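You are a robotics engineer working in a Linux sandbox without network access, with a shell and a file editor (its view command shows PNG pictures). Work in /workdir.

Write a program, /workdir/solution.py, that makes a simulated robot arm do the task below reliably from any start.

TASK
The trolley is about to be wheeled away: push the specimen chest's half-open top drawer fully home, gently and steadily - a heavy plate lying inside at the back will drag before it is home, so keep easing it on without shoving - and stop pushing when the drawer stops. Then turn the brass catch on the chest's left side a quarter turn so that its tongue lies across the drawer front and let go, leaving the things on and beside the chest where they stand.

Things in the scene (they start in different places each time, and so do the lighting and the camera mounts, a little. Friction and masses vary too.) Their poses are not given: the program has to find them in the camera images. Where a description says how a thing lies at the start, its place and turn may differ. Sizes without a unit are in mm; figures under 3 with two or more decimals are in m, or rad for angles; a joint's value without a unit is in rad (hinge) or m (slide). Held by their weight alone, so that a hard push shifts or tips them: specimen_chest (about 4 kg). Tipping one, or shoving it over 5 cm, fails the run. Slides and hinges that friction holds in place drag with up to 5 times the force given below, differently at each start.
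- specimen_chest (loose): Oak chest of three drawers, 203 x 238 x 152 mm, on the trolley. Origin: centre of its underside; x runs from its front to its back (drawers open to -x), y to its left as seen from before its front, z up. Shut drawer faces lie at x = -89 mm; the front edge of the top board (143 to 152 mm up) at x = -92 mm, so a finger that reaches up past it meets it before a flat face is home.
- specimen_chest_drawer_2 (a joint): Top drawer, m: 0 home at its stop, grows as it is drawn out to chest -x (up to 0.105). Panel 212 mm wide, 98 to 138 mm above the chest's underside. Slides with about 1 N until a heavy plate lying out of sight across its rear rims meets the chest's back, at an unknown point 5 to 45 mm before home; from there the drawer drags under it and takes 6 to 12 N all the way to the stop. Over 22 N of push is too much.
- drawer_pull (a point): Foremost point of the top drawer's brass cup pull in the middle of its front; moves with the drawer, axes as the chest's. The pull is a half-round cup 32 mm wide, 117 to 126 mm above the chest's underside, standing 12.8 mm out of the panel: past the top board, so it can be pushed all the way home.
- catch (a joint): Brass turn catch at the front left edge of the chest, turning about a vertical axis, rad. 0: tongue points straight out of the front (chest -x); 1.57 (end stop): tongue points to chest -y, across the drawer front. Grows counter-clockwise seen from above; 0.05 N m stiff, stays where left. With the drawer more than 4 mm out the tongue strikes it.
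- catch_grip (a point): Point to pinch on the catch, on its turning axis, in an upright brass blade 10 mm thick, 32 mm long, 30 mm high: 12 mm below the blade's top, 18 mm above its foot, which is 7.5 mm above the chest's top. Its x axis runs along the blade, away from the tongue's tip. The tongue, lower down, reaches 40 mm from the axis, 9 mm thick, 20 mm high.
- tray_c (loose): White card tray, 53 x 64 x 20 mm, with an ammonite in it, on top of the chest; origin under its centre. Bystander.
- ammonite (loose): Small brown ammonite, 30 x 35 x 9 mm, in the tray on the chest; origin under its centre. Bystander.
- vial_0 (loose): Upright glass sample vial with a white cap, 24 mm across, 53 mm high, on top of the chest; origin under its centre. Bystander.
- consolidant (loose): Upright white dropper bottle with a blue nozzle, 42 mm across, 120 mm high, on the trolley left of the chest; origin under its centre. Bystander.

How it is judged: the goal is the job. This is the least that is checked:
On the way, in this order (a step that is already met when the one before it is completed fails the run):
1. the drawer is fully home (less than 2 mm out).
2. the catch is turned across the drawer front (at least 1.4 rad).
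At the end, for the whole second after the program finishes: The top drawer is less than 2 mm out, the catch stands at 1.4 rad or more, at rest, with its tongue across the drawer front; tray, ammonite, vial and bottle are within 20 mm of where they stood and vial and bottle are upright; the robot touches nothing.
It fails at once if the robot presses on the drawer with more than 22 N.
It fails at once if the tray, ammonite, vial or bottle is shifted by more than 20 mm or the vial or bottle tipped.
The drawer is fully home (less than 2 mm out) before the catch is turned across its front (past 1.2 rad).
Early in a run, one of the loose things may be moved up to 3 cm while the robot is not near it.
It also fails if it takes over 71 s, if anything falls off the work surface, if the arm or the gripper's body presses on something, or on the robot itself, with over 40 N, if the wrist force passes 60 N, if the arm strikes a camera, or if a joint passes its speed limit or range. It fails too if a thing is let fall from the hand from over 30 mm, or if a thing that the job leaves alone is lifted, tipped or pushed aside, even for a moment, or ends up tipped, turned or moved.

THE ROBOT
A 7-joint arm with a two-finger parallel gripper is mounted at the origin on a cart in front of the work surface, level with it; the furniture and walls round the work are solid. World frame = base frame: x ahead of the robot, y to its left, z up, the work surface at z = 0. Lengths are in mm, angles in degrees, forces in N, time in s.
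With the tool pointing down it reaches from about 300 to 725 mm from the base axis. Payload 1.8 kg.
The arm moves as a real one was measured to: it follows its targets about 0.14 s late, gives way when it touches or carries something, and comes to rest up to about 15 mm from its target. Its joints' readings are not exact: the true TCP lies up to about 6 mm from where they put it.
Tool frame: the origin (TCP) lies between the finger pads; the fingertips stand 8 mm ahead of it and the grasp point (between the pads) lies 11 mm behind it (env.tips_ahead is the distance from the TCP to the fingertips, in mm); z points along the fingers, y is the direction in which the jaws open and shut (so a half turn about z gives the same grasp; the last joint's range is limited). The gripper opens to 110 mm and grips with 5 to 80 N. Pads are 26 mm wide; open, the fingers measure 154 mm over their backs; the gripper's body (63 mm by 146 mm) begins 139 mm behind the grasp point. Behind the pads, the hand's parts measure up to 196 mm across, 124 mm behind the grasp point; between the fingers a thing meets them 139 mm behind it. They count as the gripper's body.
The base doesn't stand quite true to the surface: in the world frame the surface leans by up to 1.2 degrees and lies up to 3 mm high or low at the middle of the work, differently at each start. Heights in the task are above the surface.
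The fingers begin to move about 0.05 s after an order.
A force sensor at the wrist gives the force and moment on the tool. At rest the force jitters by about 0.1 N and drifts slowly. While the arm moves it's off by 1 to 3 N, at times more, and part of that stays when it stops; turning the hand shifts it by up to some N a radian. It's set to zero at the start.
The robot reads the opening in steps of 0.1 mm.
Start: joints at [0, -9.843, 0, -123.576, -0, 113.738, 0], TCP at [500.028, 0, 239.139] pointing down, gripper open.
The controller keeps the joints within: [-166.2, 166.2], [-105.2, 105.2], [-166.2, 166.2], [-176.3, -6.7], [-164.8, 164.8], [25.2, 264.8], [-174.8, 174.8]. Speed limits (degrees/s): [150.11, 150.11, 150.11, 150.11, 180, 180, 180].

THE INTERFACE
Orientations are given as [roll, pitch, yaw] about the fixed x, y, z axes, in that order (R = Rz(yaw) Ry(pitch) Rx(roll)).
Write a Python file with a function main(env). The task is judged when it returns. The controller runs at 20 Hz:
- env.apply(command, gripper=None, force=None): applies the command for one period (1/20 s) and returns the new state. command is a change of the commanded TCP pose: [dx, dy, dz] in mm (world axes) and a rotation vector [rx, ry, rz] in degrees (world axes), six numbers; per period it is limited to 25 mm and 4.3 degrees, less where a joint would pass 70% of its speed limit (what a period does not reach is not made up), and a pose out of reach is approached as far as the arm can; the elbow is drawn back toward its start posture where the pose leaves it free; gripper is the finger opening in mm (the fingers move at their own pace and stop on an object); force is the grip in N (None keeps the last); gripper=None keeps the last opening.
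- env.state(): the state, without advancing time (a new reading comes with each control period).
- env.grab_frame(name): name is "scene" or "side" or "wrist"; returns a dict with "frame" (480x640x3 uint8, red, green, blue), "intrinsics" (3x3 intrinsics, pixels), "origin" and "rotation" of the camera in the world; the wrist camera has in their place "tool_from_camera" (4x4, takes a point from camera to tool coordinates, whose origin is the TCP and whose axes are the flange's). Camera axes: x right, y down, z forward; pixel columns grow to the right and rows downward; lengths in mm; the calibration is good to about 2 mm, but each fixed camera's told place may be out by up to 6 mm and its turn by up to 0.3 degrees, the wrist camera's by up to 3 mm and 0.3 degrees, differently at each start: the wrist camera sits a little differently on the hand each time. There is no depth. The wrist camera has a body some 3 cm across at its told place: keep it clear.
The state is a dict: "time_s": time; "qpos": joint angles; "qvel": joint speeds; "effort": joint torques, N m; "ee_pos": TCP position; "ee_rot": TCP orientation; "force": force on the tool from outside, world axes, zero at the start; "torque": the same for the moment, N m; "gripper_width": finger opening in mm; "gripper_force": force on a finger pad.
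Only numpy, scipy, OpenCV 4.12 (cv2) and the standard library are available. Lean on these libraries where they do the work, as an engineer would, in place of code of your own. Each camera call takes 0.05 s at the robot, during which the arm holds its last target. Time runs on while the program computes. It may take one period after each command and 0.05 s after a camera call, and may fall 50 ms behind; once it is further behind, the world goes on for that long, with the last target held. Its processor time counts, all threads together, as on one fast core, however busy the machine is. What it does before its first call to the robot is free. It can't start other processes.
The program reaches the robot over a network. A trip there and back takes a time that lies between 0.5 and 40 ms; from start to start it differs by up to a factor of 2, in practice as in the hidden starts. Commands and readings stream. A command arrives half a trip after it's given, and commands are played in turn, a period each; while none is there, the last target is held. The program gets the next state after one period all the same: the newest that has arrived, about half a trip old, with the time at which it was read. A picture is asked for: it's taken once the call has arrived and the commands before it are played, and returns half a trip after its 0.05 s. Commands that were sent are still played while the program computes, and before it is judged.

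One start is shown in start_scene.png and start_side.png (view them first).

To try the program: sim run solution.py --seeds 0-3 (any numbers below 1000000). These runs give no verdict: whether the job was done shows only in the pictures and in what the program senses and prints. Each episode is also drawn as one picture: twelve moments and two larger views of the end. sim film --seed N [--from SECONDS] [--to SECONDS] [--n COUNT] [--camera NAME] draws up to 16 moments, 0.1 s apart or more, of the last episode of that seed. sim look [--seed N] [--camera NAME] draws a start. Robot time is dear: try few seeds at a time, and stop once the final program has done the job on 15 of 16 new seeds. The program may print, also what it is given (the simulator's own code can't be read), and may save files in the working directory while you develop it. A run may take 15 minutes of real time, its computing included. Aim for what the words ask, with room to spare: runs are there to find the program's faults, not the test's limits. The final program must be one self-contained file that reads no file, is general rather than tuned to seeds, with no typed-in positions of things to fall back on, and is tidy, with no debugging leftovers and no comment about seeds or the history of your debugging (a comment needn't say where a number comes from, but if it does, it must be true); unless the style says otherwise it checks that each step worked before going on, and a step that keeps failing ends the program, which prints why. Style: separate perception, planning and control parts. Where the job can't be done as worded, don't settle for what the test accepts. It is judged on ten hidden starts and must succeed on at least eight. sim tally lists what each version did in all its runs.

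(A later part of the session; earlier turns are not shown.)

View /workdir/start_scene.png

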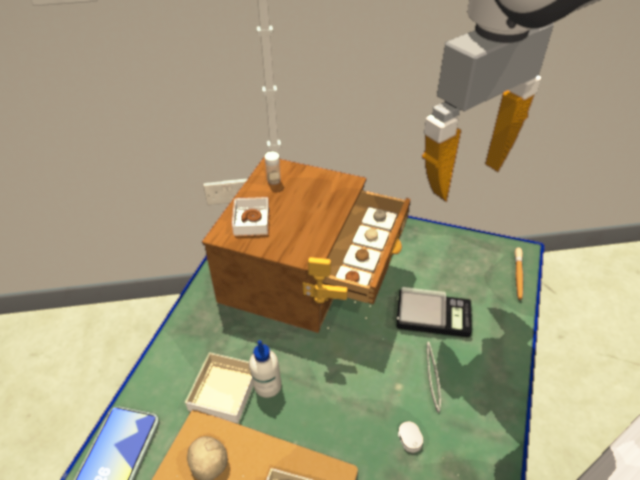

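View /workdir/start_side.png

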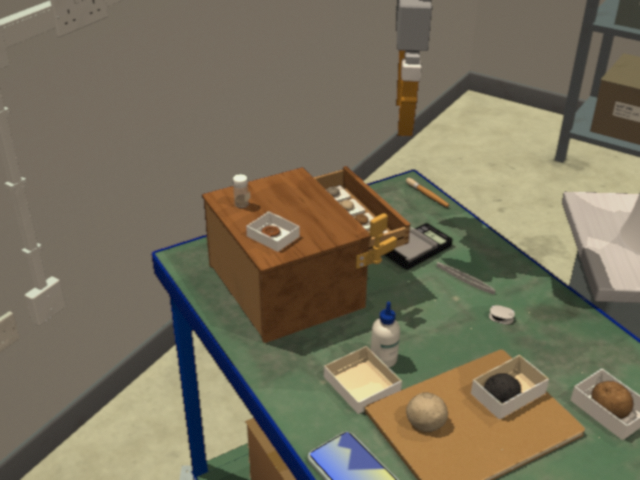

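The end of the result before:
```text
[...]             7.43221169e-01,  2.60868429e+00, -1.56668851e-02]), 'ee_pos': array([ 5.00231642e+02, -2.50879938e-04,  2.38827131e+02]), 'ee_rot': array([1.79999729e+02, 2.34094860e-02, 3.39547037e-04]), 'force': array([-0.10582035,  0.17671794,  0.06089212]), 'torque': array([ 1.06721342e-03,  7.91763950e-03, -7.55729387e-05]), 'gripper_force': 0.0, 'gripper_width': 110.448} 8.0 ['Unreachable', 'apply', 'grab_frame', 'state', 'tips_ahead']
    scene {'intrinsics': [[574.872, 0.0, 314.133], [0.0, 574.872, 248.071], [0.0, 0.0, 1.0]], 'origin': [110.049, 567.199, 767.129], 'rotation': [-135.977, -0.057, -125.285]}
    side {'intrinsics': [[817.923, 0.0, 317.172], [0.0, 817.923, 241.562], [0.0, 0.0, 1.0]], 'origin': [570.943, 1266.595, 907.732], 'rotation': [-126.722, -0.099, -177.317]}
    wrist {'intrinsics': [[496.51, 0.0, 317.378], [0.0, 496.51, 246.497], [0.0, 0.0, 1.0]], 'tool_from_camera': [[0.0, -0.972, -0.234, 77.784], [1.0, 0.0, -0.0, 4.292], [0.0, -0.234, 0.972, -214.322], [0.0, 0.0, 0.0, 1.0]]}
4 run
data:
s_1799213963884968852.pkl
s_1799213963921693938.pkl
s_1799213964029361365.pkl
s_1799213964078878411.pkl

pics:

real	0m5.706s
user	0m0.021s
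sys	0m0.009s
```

```bash
cd /workdir; cat > mont.py <<'E'
import pickle,glob,cv2,numpy as np
rows=[]
for f in sorted(glob.glob('data/s_*.pkl')):
    d=pickle.load(open(f,'rb')); print(f,d['scene']['origin'])
    rows.append(np.hstack([d[n]['frame'][...,::-1] for n in ('scene','side','wrist')]))
cv2.imwrite('m.png',np.vstack(rows))
E
python3 mont.py; sim look --seed 5 --camera wrist; ls pics; sim tally
```

View /workdir/m.png

```text
data/s_1799213963884968852.pkl [113.09141891 549.22368102 775.608533  ]
data/s_1799213963921693938.pkl [110.04882294 567.19885835 767.12934636]
data/s_1799213964029361365.pkl [149.41940676 579.49544662 774.45634949]
data/s_1799213964078878411.pkl [120.74964201 551.70423077 771.27790193]
picture: /workdir/pics/look_1.png
look_1.png
version 1, cap.py: 4 runs, on seeds 0-3; peak wrist force 0 N, highest fall 0 mm, largest shift of a thing to be left alone 0 mm
The program as it stands hasn't run.
```

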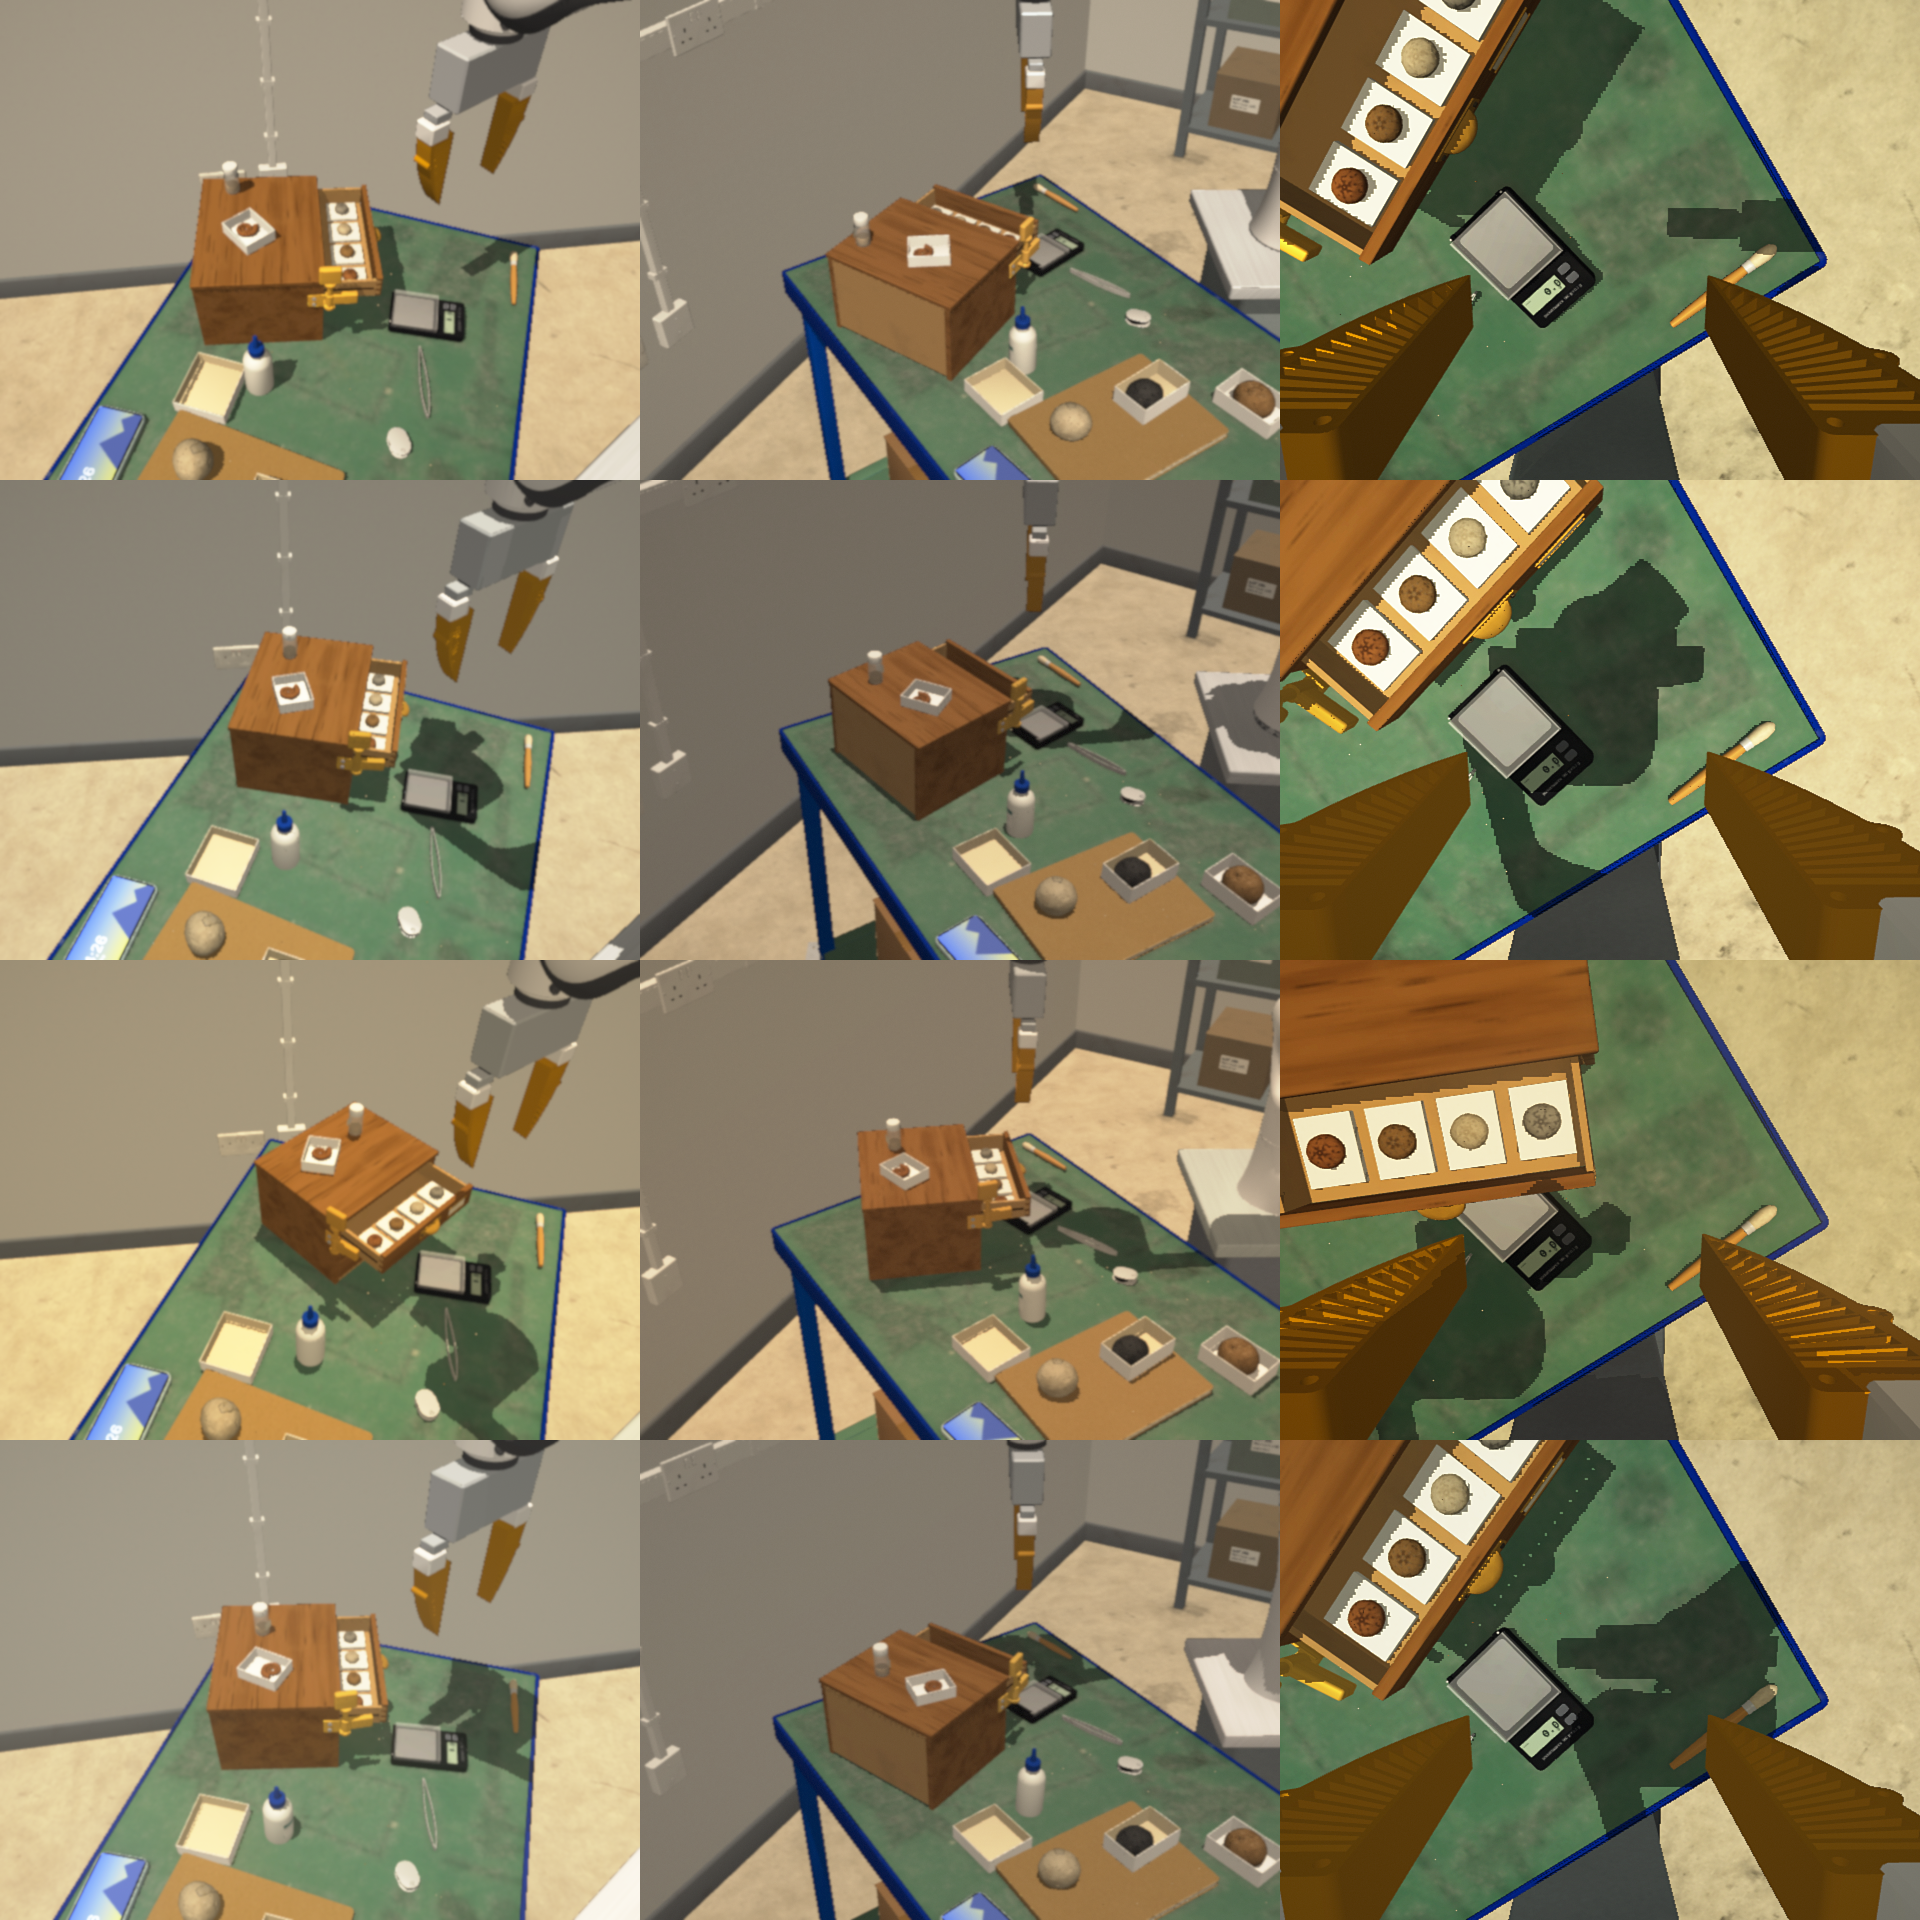

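```bash
cd /workdir; cat > coarse.py <<'E'
import pickle,glob,cv2,numpy as np,time
from scipy.spatial.transform import Rotation as Rot
from scipy.optimize import minimize
def proj(f,P):
    R=Rot.from_euler('xyz',f['rotation'],degrees=True).as_matrix()
    c=(P-f['origin'])@R
    u=c@np.array(f['intrinsics']).T
    return u[...,:2]/u[...,2:]
if __name__=='__main__':
  rows=[]
  for f in sorted(glob.glob('data/s_*.pkl')):
    d=pickle.load(open(f,'rb'))
    r=[]
    for n in ('scene','side','wrist'):
        im=d[n]['frame'];hsv=cv2.cvtColor(im,cv2.COLOR_RGB2HSV)
        o=im[...,::-1].copy()//3
        h,s,v=hsv.transpose(2,0,1)
        o[(h>=5)&(h<=15)&(s>120)]=(0,0,255)
        o[(h>15)&(h<=17)&(s>120)]=(255,0,255)
        o[(h>17)&(h<=30)&(s>140)]=(0,255,255)
        r.append(o)
    rows.append(np.hstack(r))
  cv2.imwrite('m.png',np.vstack(rows))
E
python3 coarse.py
```

View /workdir/m.png

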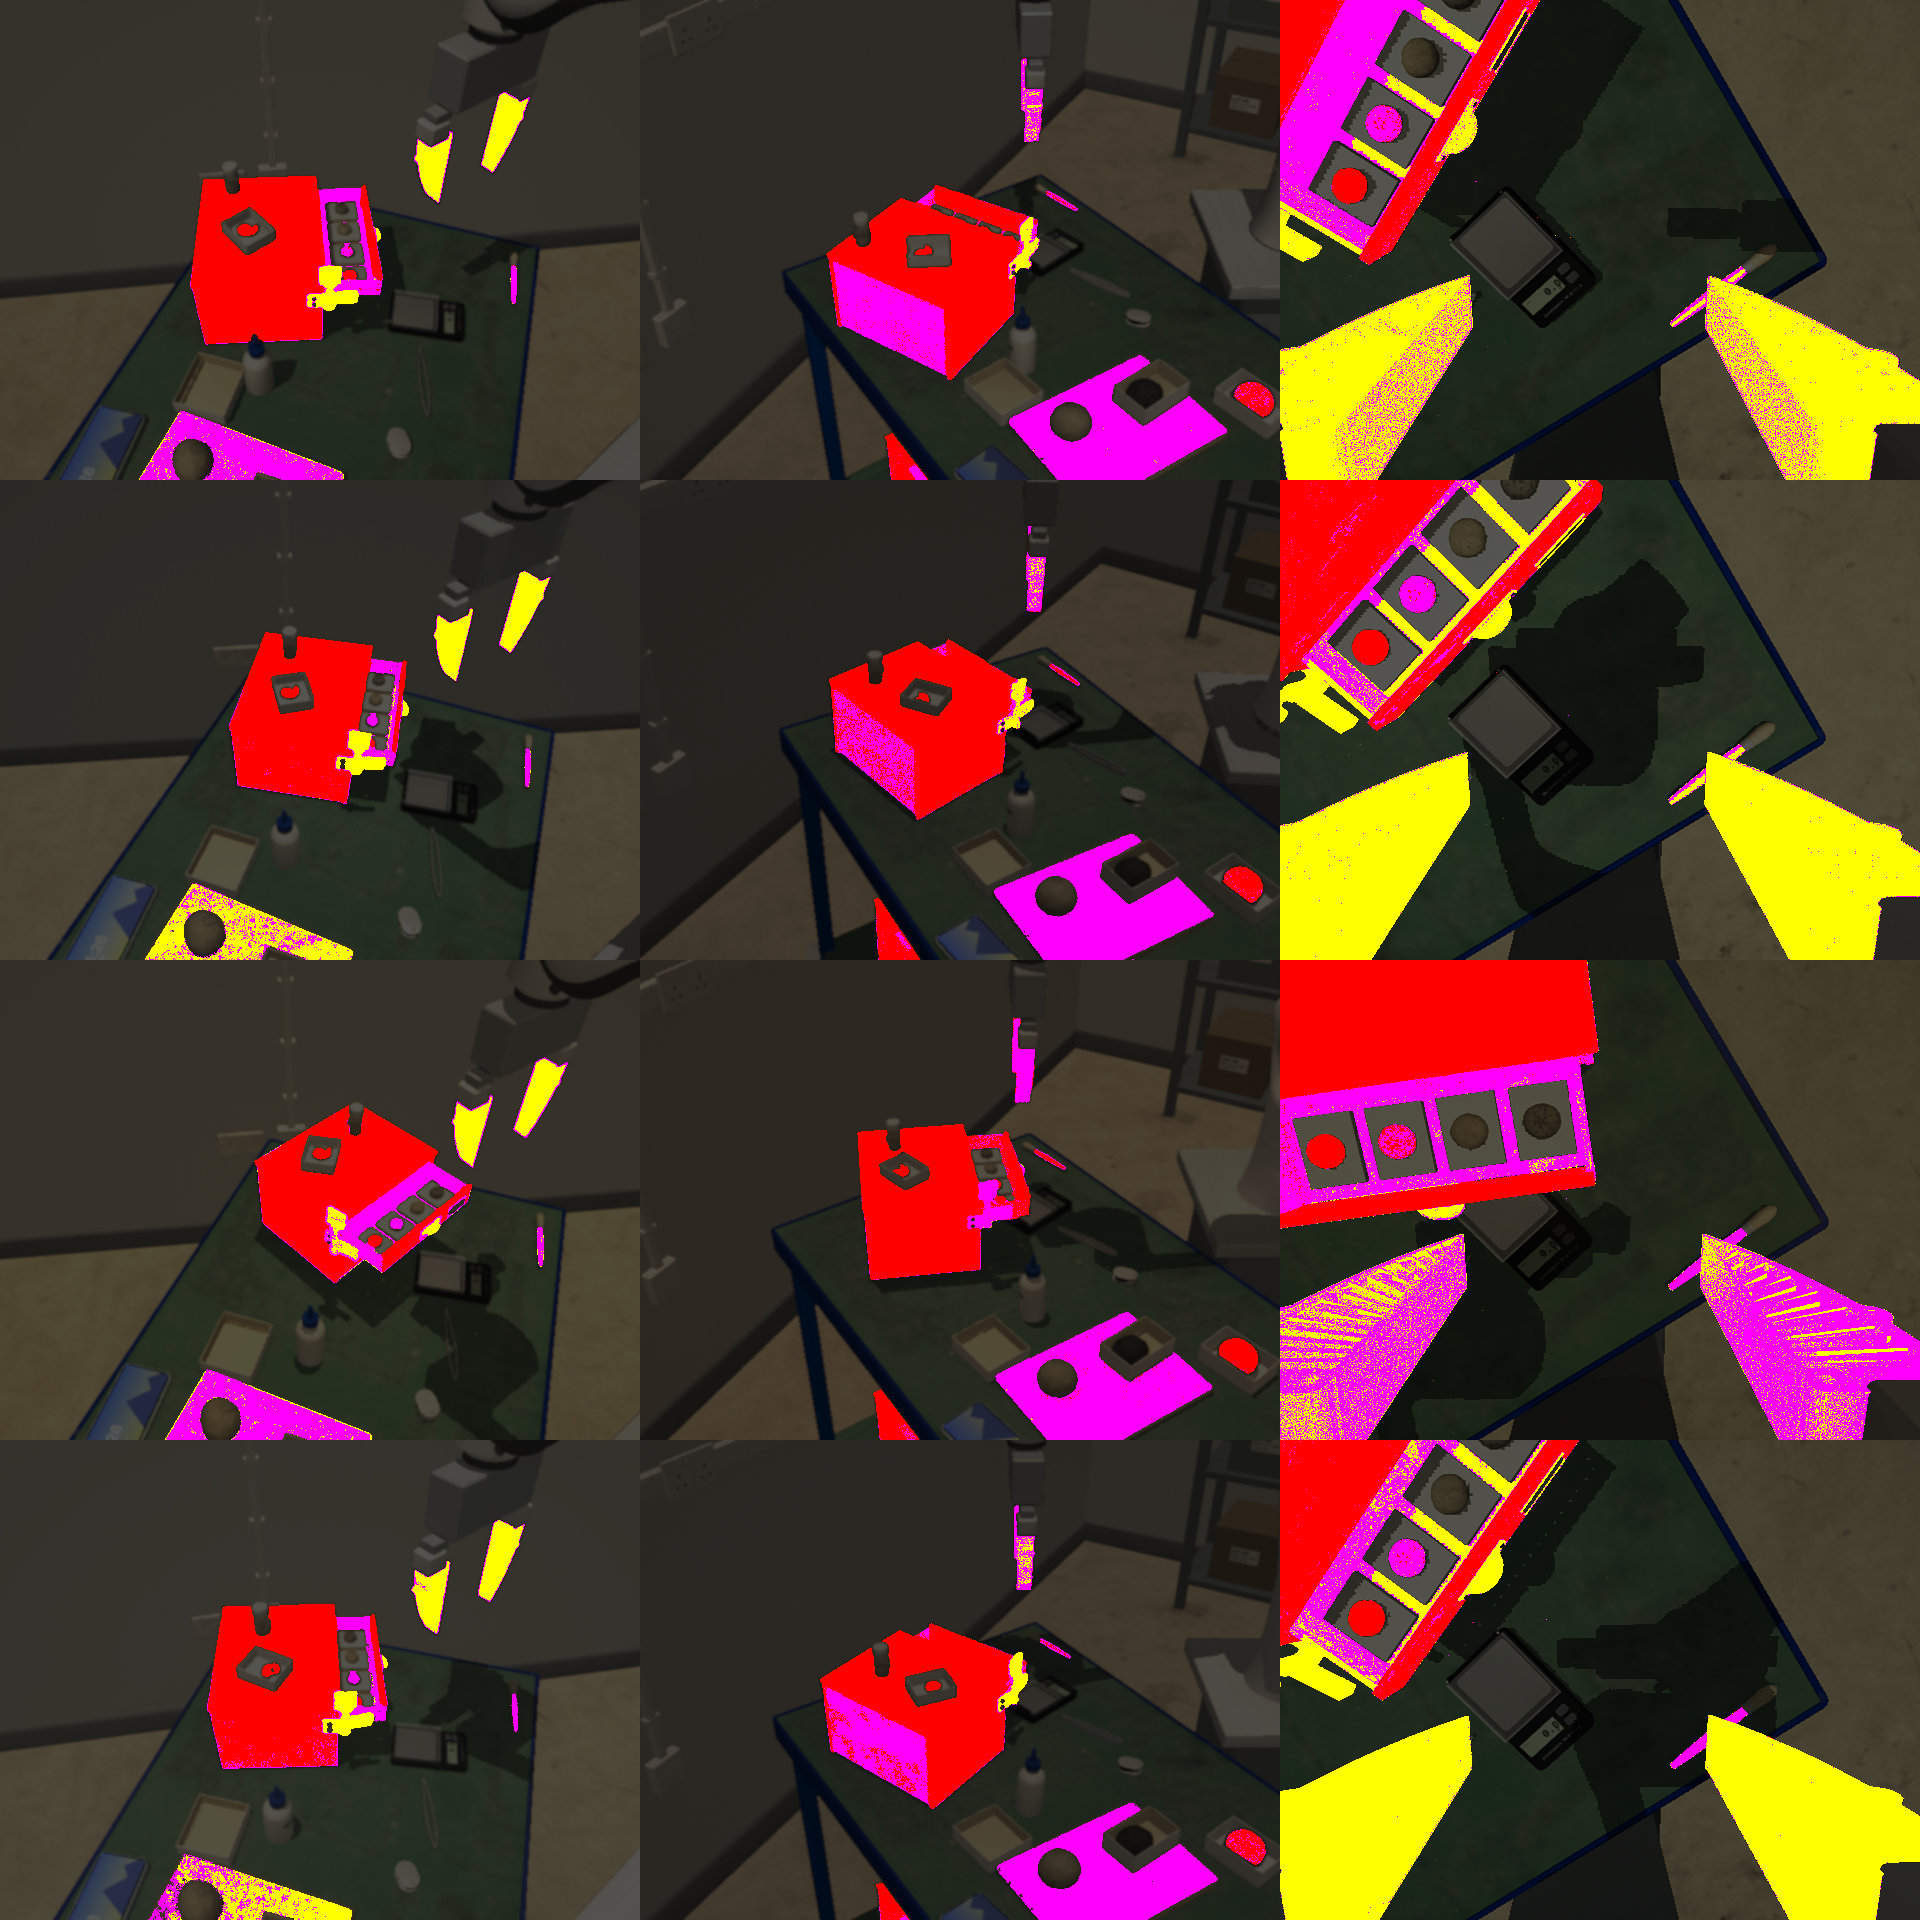

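```bash
cd /workdir; cat > lib0.py <<'E'
import cv2,numpy as np,itertools
from scipy.spatial.transform import Rotation as Rot
from scipy.optimize import minimize
def rot(e): return Rot.from_euler('xyz',e,degrees=True).as_matrix()
class View:
    def __init__(s,f,state=None):
        s.im=f['frame'];s.K=np.array(f['intrinsics'])
        if state is None: s.R,s.o=rot(f['rotation']),np.array(f['origin'])
        else:
            T=np.array(f['tool_from_camera']);R=rot(state['ee_rot'])
            s.R,s.o=R@T[:3,:3],R@T[:3,3]+state['ee_pos']
    def proj(s,P):
        u=((P-s.o)@s.R)@s.K.T
        return u[...,:2]/u[...,2:]
    def ray(s,uv):
        uv=np.asarray(uv,float)
        return np.concatenate([uv,np.ones(uv.shape[:-1]+(1,))],-1)@np.linalg.inv(s.K).T@s.R.T
    def atz(s,uv,z):
        r=s.ray(uv);return s.o+r*((z-s.o[2])/r[...,2:])
def box(x,y,z): return np.array(list(itertools.product(x,y,z)),float)
def sil(v):
    h,s,_=cv2.split(cv2.cvtColor(v.im,cv2.COLOR_RGB2HSV))
    wood=((h>=4)&(h<=14)&(s>120)).astype(np.uint8)
    warm=((h>=4)&(h<=28)&(s>120)).astype(np.uint8)
    n,l=cv2.connectedComponents(warm)
    k=np.argmax(np.bincount(l[wood>0],minlength=n))
    c=cv2.findContours((l==k).astype(np.uint8),cv2.RETR_EXTERNAL,cv2.CHAIN_APPROX_SIMPLE)[0]
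    return cv2.drawContours(np.zeros_like(warm),c,-1,1,-1)
def draw(v,p):
    R=rot([0,0,p[2]]);t=np.array([p[0],p[1],0])
    m=np.zeros((480,640),np.uint8)
    for b in (box((-92,92),(-119,119),(0,152)),box((-89-p[3],-80),(-106,106),(98,138))):
        cv2.fillConvexPoly(m,cv2.convexHull((v.proj(b@R.T+t)*16).astype(np.int32)),1,shift=4)
    return m
def coarse(views):
    ms=[sil(v) for v in views]
    c=np.mean([v.atz(np.argwhere(m).mean(0)[::-1],90) for v,m in zip(views,ms)],0)
    cost=lambda p:sum(cv2.countNonZero(draw(v,p)^m)/cv2.countNonZero(m) for v,m in zip(views,ms))/len(ms)
    st=sorted(([c[0],c[1],a,55] for a in range(-180,180,15)),key=cost)[:4]
    rs=[minimize(cost,p,method='Nelder-Mead',options=dict(initial_simplex=np.vstack([p,p+np.diag([15,15,8,15])]),xatol=.5,fatol=1e-3,maxfev=200)) for p in st]
    return min(rs,key=lambda r:r.fun),rs
E
cat > t.py <<'E'
from lib0 import *
import pickle,glob,time
for f in sorted(glob.glob('data/s_*.pkl')):
    d=pickle.load(open(f,'rb'));t=time.time()
    r,rs=coarse([View(d['scene']),View(d['side'])])
    print(time.time()-t,[(np.round(r.x).tolist(),round(r.fun,3)) for r in rs])
E
python3 t.py
```

```text
0.06807446479797363 [([652.0, 234.0, 148.0, 55.0], np.float64(0.145)), ([681.0, 244.0, 57.0, 93.0], np.float64(0.094)), ([669.0, 225.0, -23.0, 51.0], np.float64(0.187)), ([653.0, 233.0, 148.0, 53.0], np.float64(0.145))]
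0.05771160125732422 [([658.0, 170.0, 135.0, 61.0], np.float64(0.122)), ([659.0, 169.0, 136.0, 60.0], np.float64(0.123)), ([688.0, 169.0, 42.0, 67.0], np.float64(0.067)), ([658.0, 170.0, 135.0, 63.0], np.float64(0.122))]
0.06161069869995117 [([651.0, 136.0, 98.0, 57.0], np.float64(0.161)), ([679.0, 118.0, 8.0, 85.0], np.float64(0.055)), ([680.0, 120.0, 8.0, 86.0], np.float64(0.057)), ([651.0, 137.0, 98.0, 57.0], np.float64(0.161))]
0.05999612808227539 [([649.0, 190.0, 145.0, 58.0], np.float64(0.137)), ([679.0, 196.0, 51.0, 77.0], np.float64(0.082)), ([649.0, 190.0, 144.0, 56.0], np.float64(0.136)), ([678.0, 197.0, 52.0, 76.0], np.float64(0.082))]
```

```bash
cd /workdir; cat lib0.py > ex.py; cat >> ex.py <<'E'
import pickle,time
class Arm:
    def __init__(s,env):
        s.env=env;s.st=env.state();s.p=np.array([500.028,0,239.139]);s.R=rot([180,0,0]);s.log=[]
    def step(s,p,R,g=None,f=None):
        rv=Rot.from_matrix(R@s.R.T).as_rotvec(degrees=True)
        s.st=s.env.apply(np.r_[p-s.p,rv],g,f);s.p,s.R=p.copy(),R
        s.log.append((s.p,s.R,s.st))
    def move(s,p,R,g=None,v=150,w=50,hold=12):
        p0,R0=s.p,s.R;rv=Rot.from_matrix(R@R0.T).as_rotvec()
        n=int(max(np.linalg.norm(p-p0)/v,np.degrees(np.linalg.norm(rv))/w,.2)*1.5*20)+1
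        for i in range(1,n+1):
            a=i/n;a=a*a*(3-2*a)
            s.step(p0+a*(p-p0),Rot.from_rotvec(rv*a).as_matrix()@R0,g)
        for i in range(hold): s.step(p,R)
def main(env):
    d={n:env.grab_frame(n) for n in ('scene','side')}
    p=coarse([View(d['scene']),View(d['side'])])[0].x;print(p)
    C=rot([0,0,p[2]]);t=np.array([p[0],p[1],0]);a=Arm(env);d['p']=p;d['v']=[]
    for q,tilt,yaw,g in (((-170,0,280),25,0,110),((-120,0,260),0,0,110),((-200,0,220),40,0,110),((-190,60,240),15,0,0),((-130,125,235),10,0,110),((-100,125,225),0,0,40),((-100,125,225),0,90,40),((-100,30,260),10,90,110),((-130,170,240),25,-50,110)):
        P=C@q+t;R=rot([180,-tilt,p[2]+yaw]);a.move(P,R,g)
        f=env.grab_frame('wrist');st=env.state();d['v'].append((f,st))
        print(round(st['time_s'],1),np.round(st['ee_pos']-P,1),np.round(Rot.from_matrix(rot(st['ee_rot'])@R.T).as_rotvec(degrees=True),2),np.round(st['force'],1),np.round(st['qpos']),st['gripper_width'])
    d['log']=a.log;d['scene2']=env.grab_frame('scene');d['side2']=env.grab_frame('side')
    pickle.dump(d,open('/workdir/data/e_%d.pkl'%d['scene']['origin'][0],'wb'))
E
sim run ex.py --seeds 0-1; cat > mont2.py <<'E'
import pickle,sys,cv2,numpy as np
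d=pickle.load(open(sys.argv[1],'rb'))
I=[f['frame'][...,::-1] for f,s in d['v']]
cv2.imwrite('m.png',np.vstack([np.hstack(I[i:i+3]) for i in (0,3,6)]))
E
python3 mont2.py data/e_120.pkl
```

View /workdir/m.png

```text
seed 0: ran (21.12 s)
  peaks (forces smoothed over 0.04 s; joint_speed as a share of its limit): {'wrist_N': 1.98, 'joint_speed': 0.47}
  printed:
    [679.25961093 195.74230359  51.47458847  77.31808987]
    2.5 [-3.3 -4.3 -4.1] [-0.78  0.94 -0.5 ] [-0.9 -0.  -0.6] [   6.  -11.   -9. -126.   22.  127.  -65.] 110.032
    3.9 [ 0.   5.1 -5.9] [ 0.98 -0.1   0.78] [-0.6 -0.  -0.3] [ 10.   9.  -1. -98.   1. 108. -43.] 110.032
    5.8 [ 3.  -0.6 -8.6] [-0.46  1.52  0.17] [-0.4  0.1 -0.1] [   5.  -12.  -15. -140.   49.  137.  -96.] 110.032
    7.2 [ 0.6  5.2 -3.3] [ 0.73 -0.45  0.61] [-0.8  0.3  0. ] [   2.  -16.    2. -134.   16.  128.  -57.] 0.416
    8.8 [-2.4 -0.3 -3.1] [ 0.69 -0.42  0.53] [-0.4 -0.  -0.2] [   8.  -13.    7. -131.   10.  126.  -42.] 110.032
    9.8 [-0.3  1.7 -6.1] [1.05 0.1  0.4 ] [-0.8 -0.2  0.1] [  12.    0.    8. -115.    1.  116.  -32.] 40.04
    13.1 [-0.6  2.9 -5.8] [ 0.84  0.04 -1.03] [-0.4 -0.9 -0.1] [  18.    0.    3. -115.    1.  116. -120.] 40.04
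    14.8 [-0.8 -2.8 -5.1] [-1.23 -0.48 -0.43] [-0.9 -0.9 -0.1] [  11.   16.   -2.  -89.    7.   98. -133.] 110.032
    19.7 [ 5.4  2.7 -3.8] [0.24 0.7  0.61] [-0.2  0.3  0.4] [   5.  -28.   22. -149.    1.  145.   24.] 110.032
seed 1: ran (20.47 s)
  peaks (forces smoothed over 0.04 s; joint_speed as a share of its limit): {'wrist_N': 1.89, 'joint_speed': 0.54}
  printed:
    [679.16977544 118.44393483   7.95868951  85.03611398]
    1.8 [ 4.3 -3.5 -4.7] [-1.02  0.92  0.62] [-0.   0.3  0.3] [   6.  -28.    5. -145.    1.  141.    1.] 110.032
    3.3 [ 1.7  3.1 -7.1] [1.02 0.01 0.68] [0.4 0.3 0. ] [   7.    2.    3. -108.    1.  110.    1.] 110.032
    5.2 [ 2.3 -1.5 -8. ] [-0.21  1.21  0.38] [ 0.1 -0.   0.2] [   8.  -36.    4. -171.   -0.  174.    4.] 110.032
    6.6 [ 0.5 -3.6 -5.2] [-0.36 -0.32  0.71] [0.2 0.3 0.2] [  11.  -22.    7. -142.   -0.  134.    9.] 0.416
    8.1 [-1.6  0.8 -4.9] [0.81 0.08 0.7 ] [ 0.1 -0.1  0.4] [  16.   -5.    7. -123.   -1.  128.   16.] 110.032
    9.1 [ 2.  -2.3 -6.8] [-0.4  -0.42 -0.51] [ 0.  -0.   0.3] [  18.    9.    5. -103.   -1.  113.   15.] 40.04
    12.5 [ 2.2 -2.4 -6.4] [-0.45 -0.45 -0.7 ] [0.2 0.6 0.3] [  18.    9.    5. -103.   -1.  113.  -74.] 40.04
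    14.2 [ 4.7 -3.  -8.7] [-1.18 -0.1  -0.55] [0.4 0.8 0.3] [  10.    6.   -2. -103.   10.  109.  -93.] 110.032
    19.1 [-3.7 -1.  -4.5] [0.76 0.7  0.78] [-0.2 -0.3  0. ] [  24.    1.   14. -116.  -27.  119.   93.] 110.032
seed 0 drawn, picture: /workdir/pics/film_6_0.png
seed 1 drawn, picture: /workdir/pics/film_6_1.png
2 run
```

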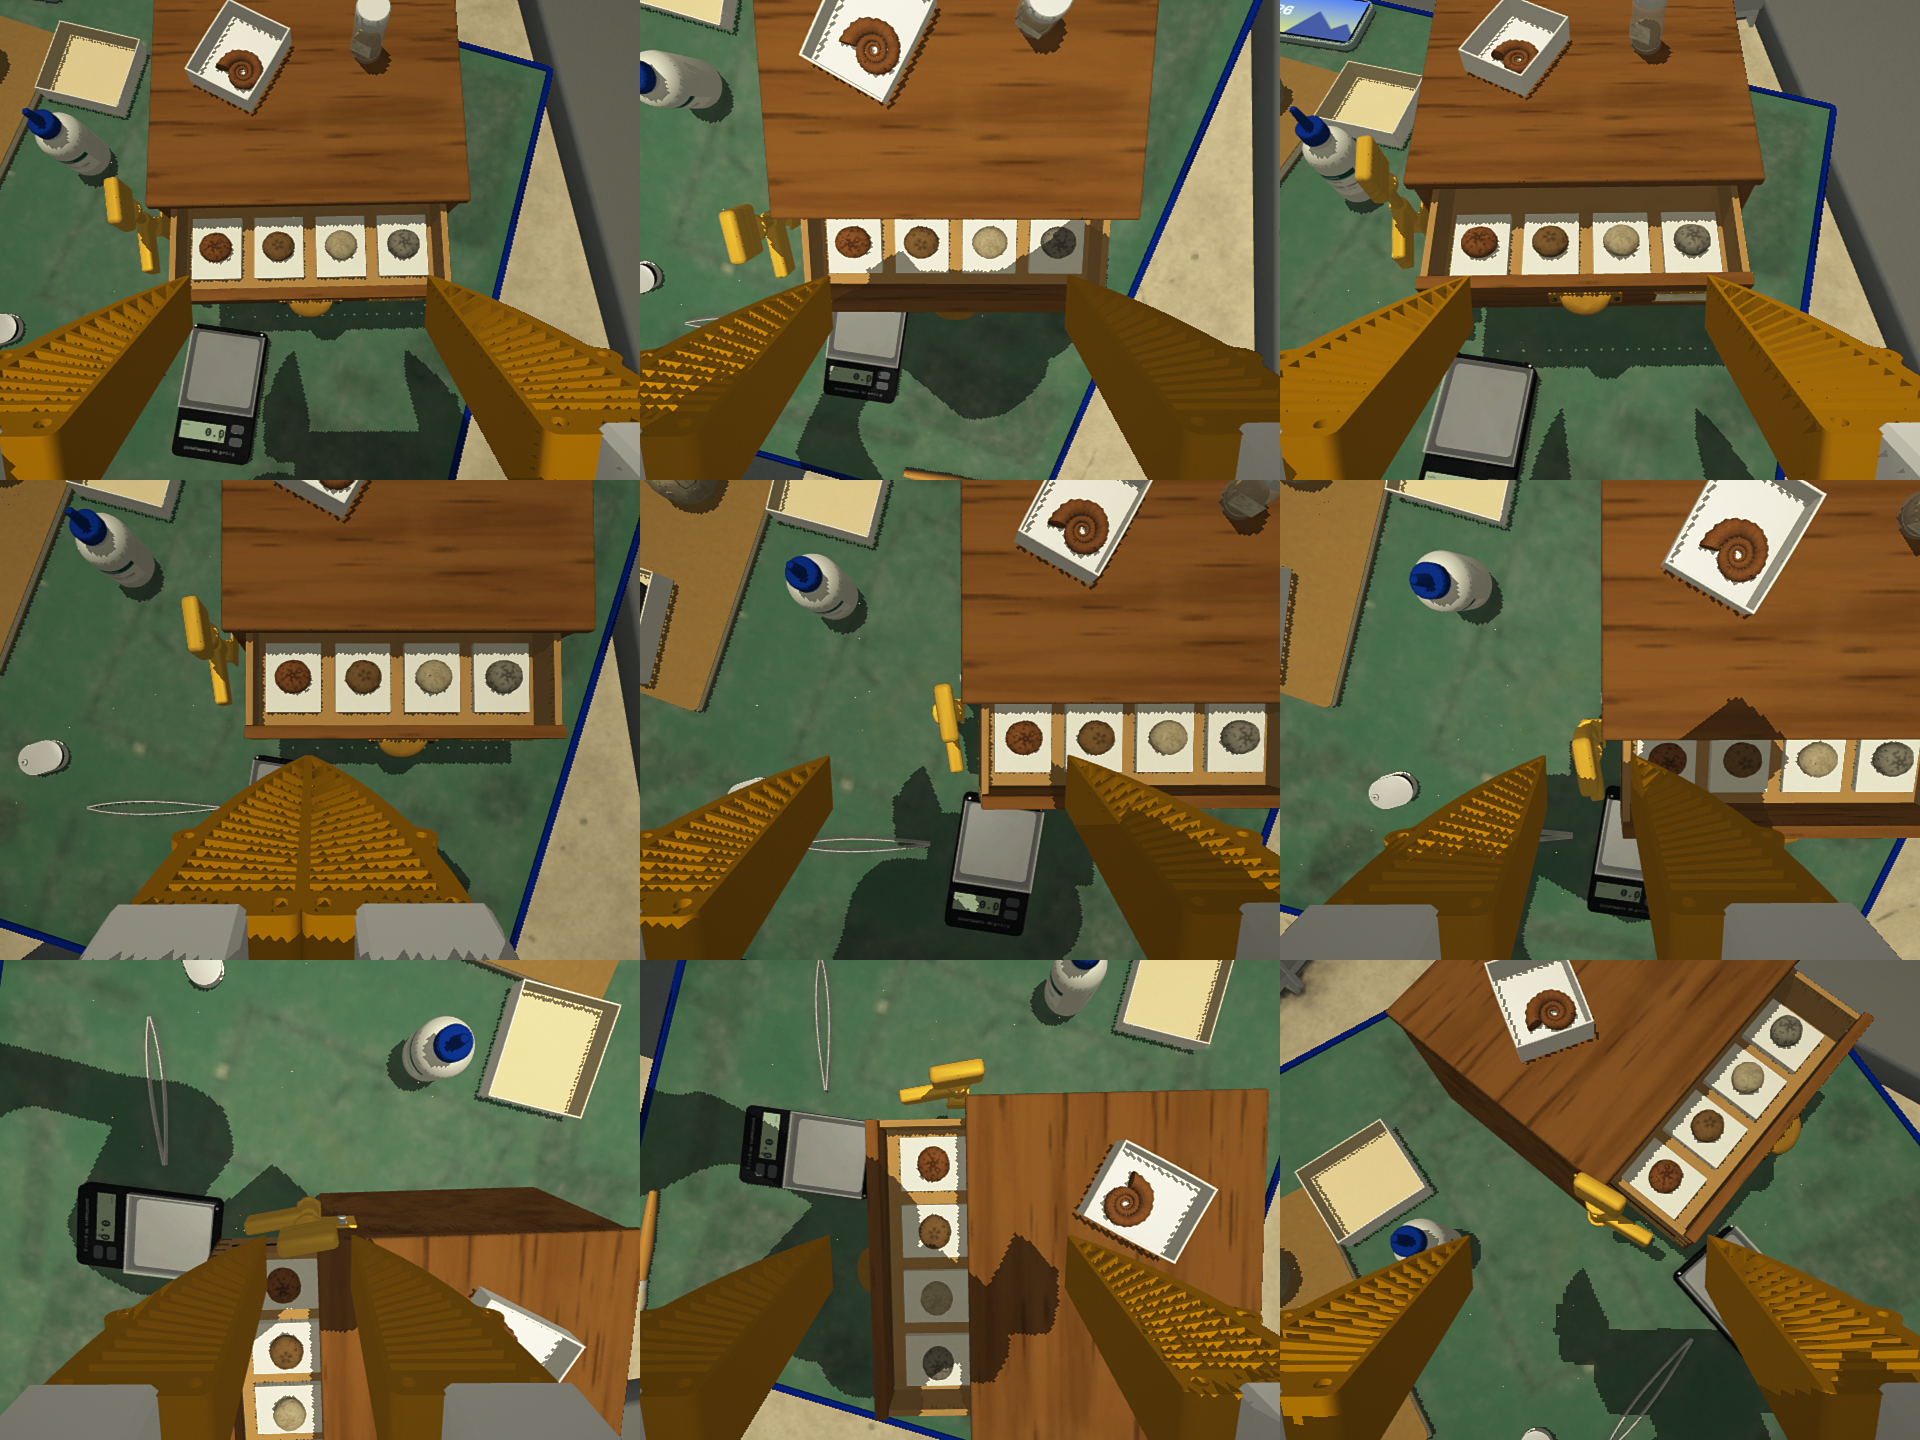

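```bash
cd /workdir; cat > zoom.py <<'E'
from lib0 import *
import pickle,sys
out=[]
for fn in ('data/e_120.pkl','data/e_149.pkl'):
    d=pickle.load(open(fn,'rb'));p=d['p'];C=rot([0,0,p[2]]);t=np.array([p[0],p[1],0])
    for i in (2,3,4,5,6,7,8,0):
        v=View(*d['v'][i]);u=v.proj(C@[-100,130,160]+t)
        out.append(cv2.resize(cv2.getRectSubPix(v.im,(150,150),tuple(np.round(u)+.5)),None,fx=3,fy=3,interpolation=cv2.INTER_CUBIC)[...,::-1])
cv2.imwrite('m.png',np.vstack([np.hstack(out[i:i+4]) for i in range(0,16,4)]))
E
python3 zoom.py
```

View /workdir/m.png

View /workdir/pics/film_6_1.png

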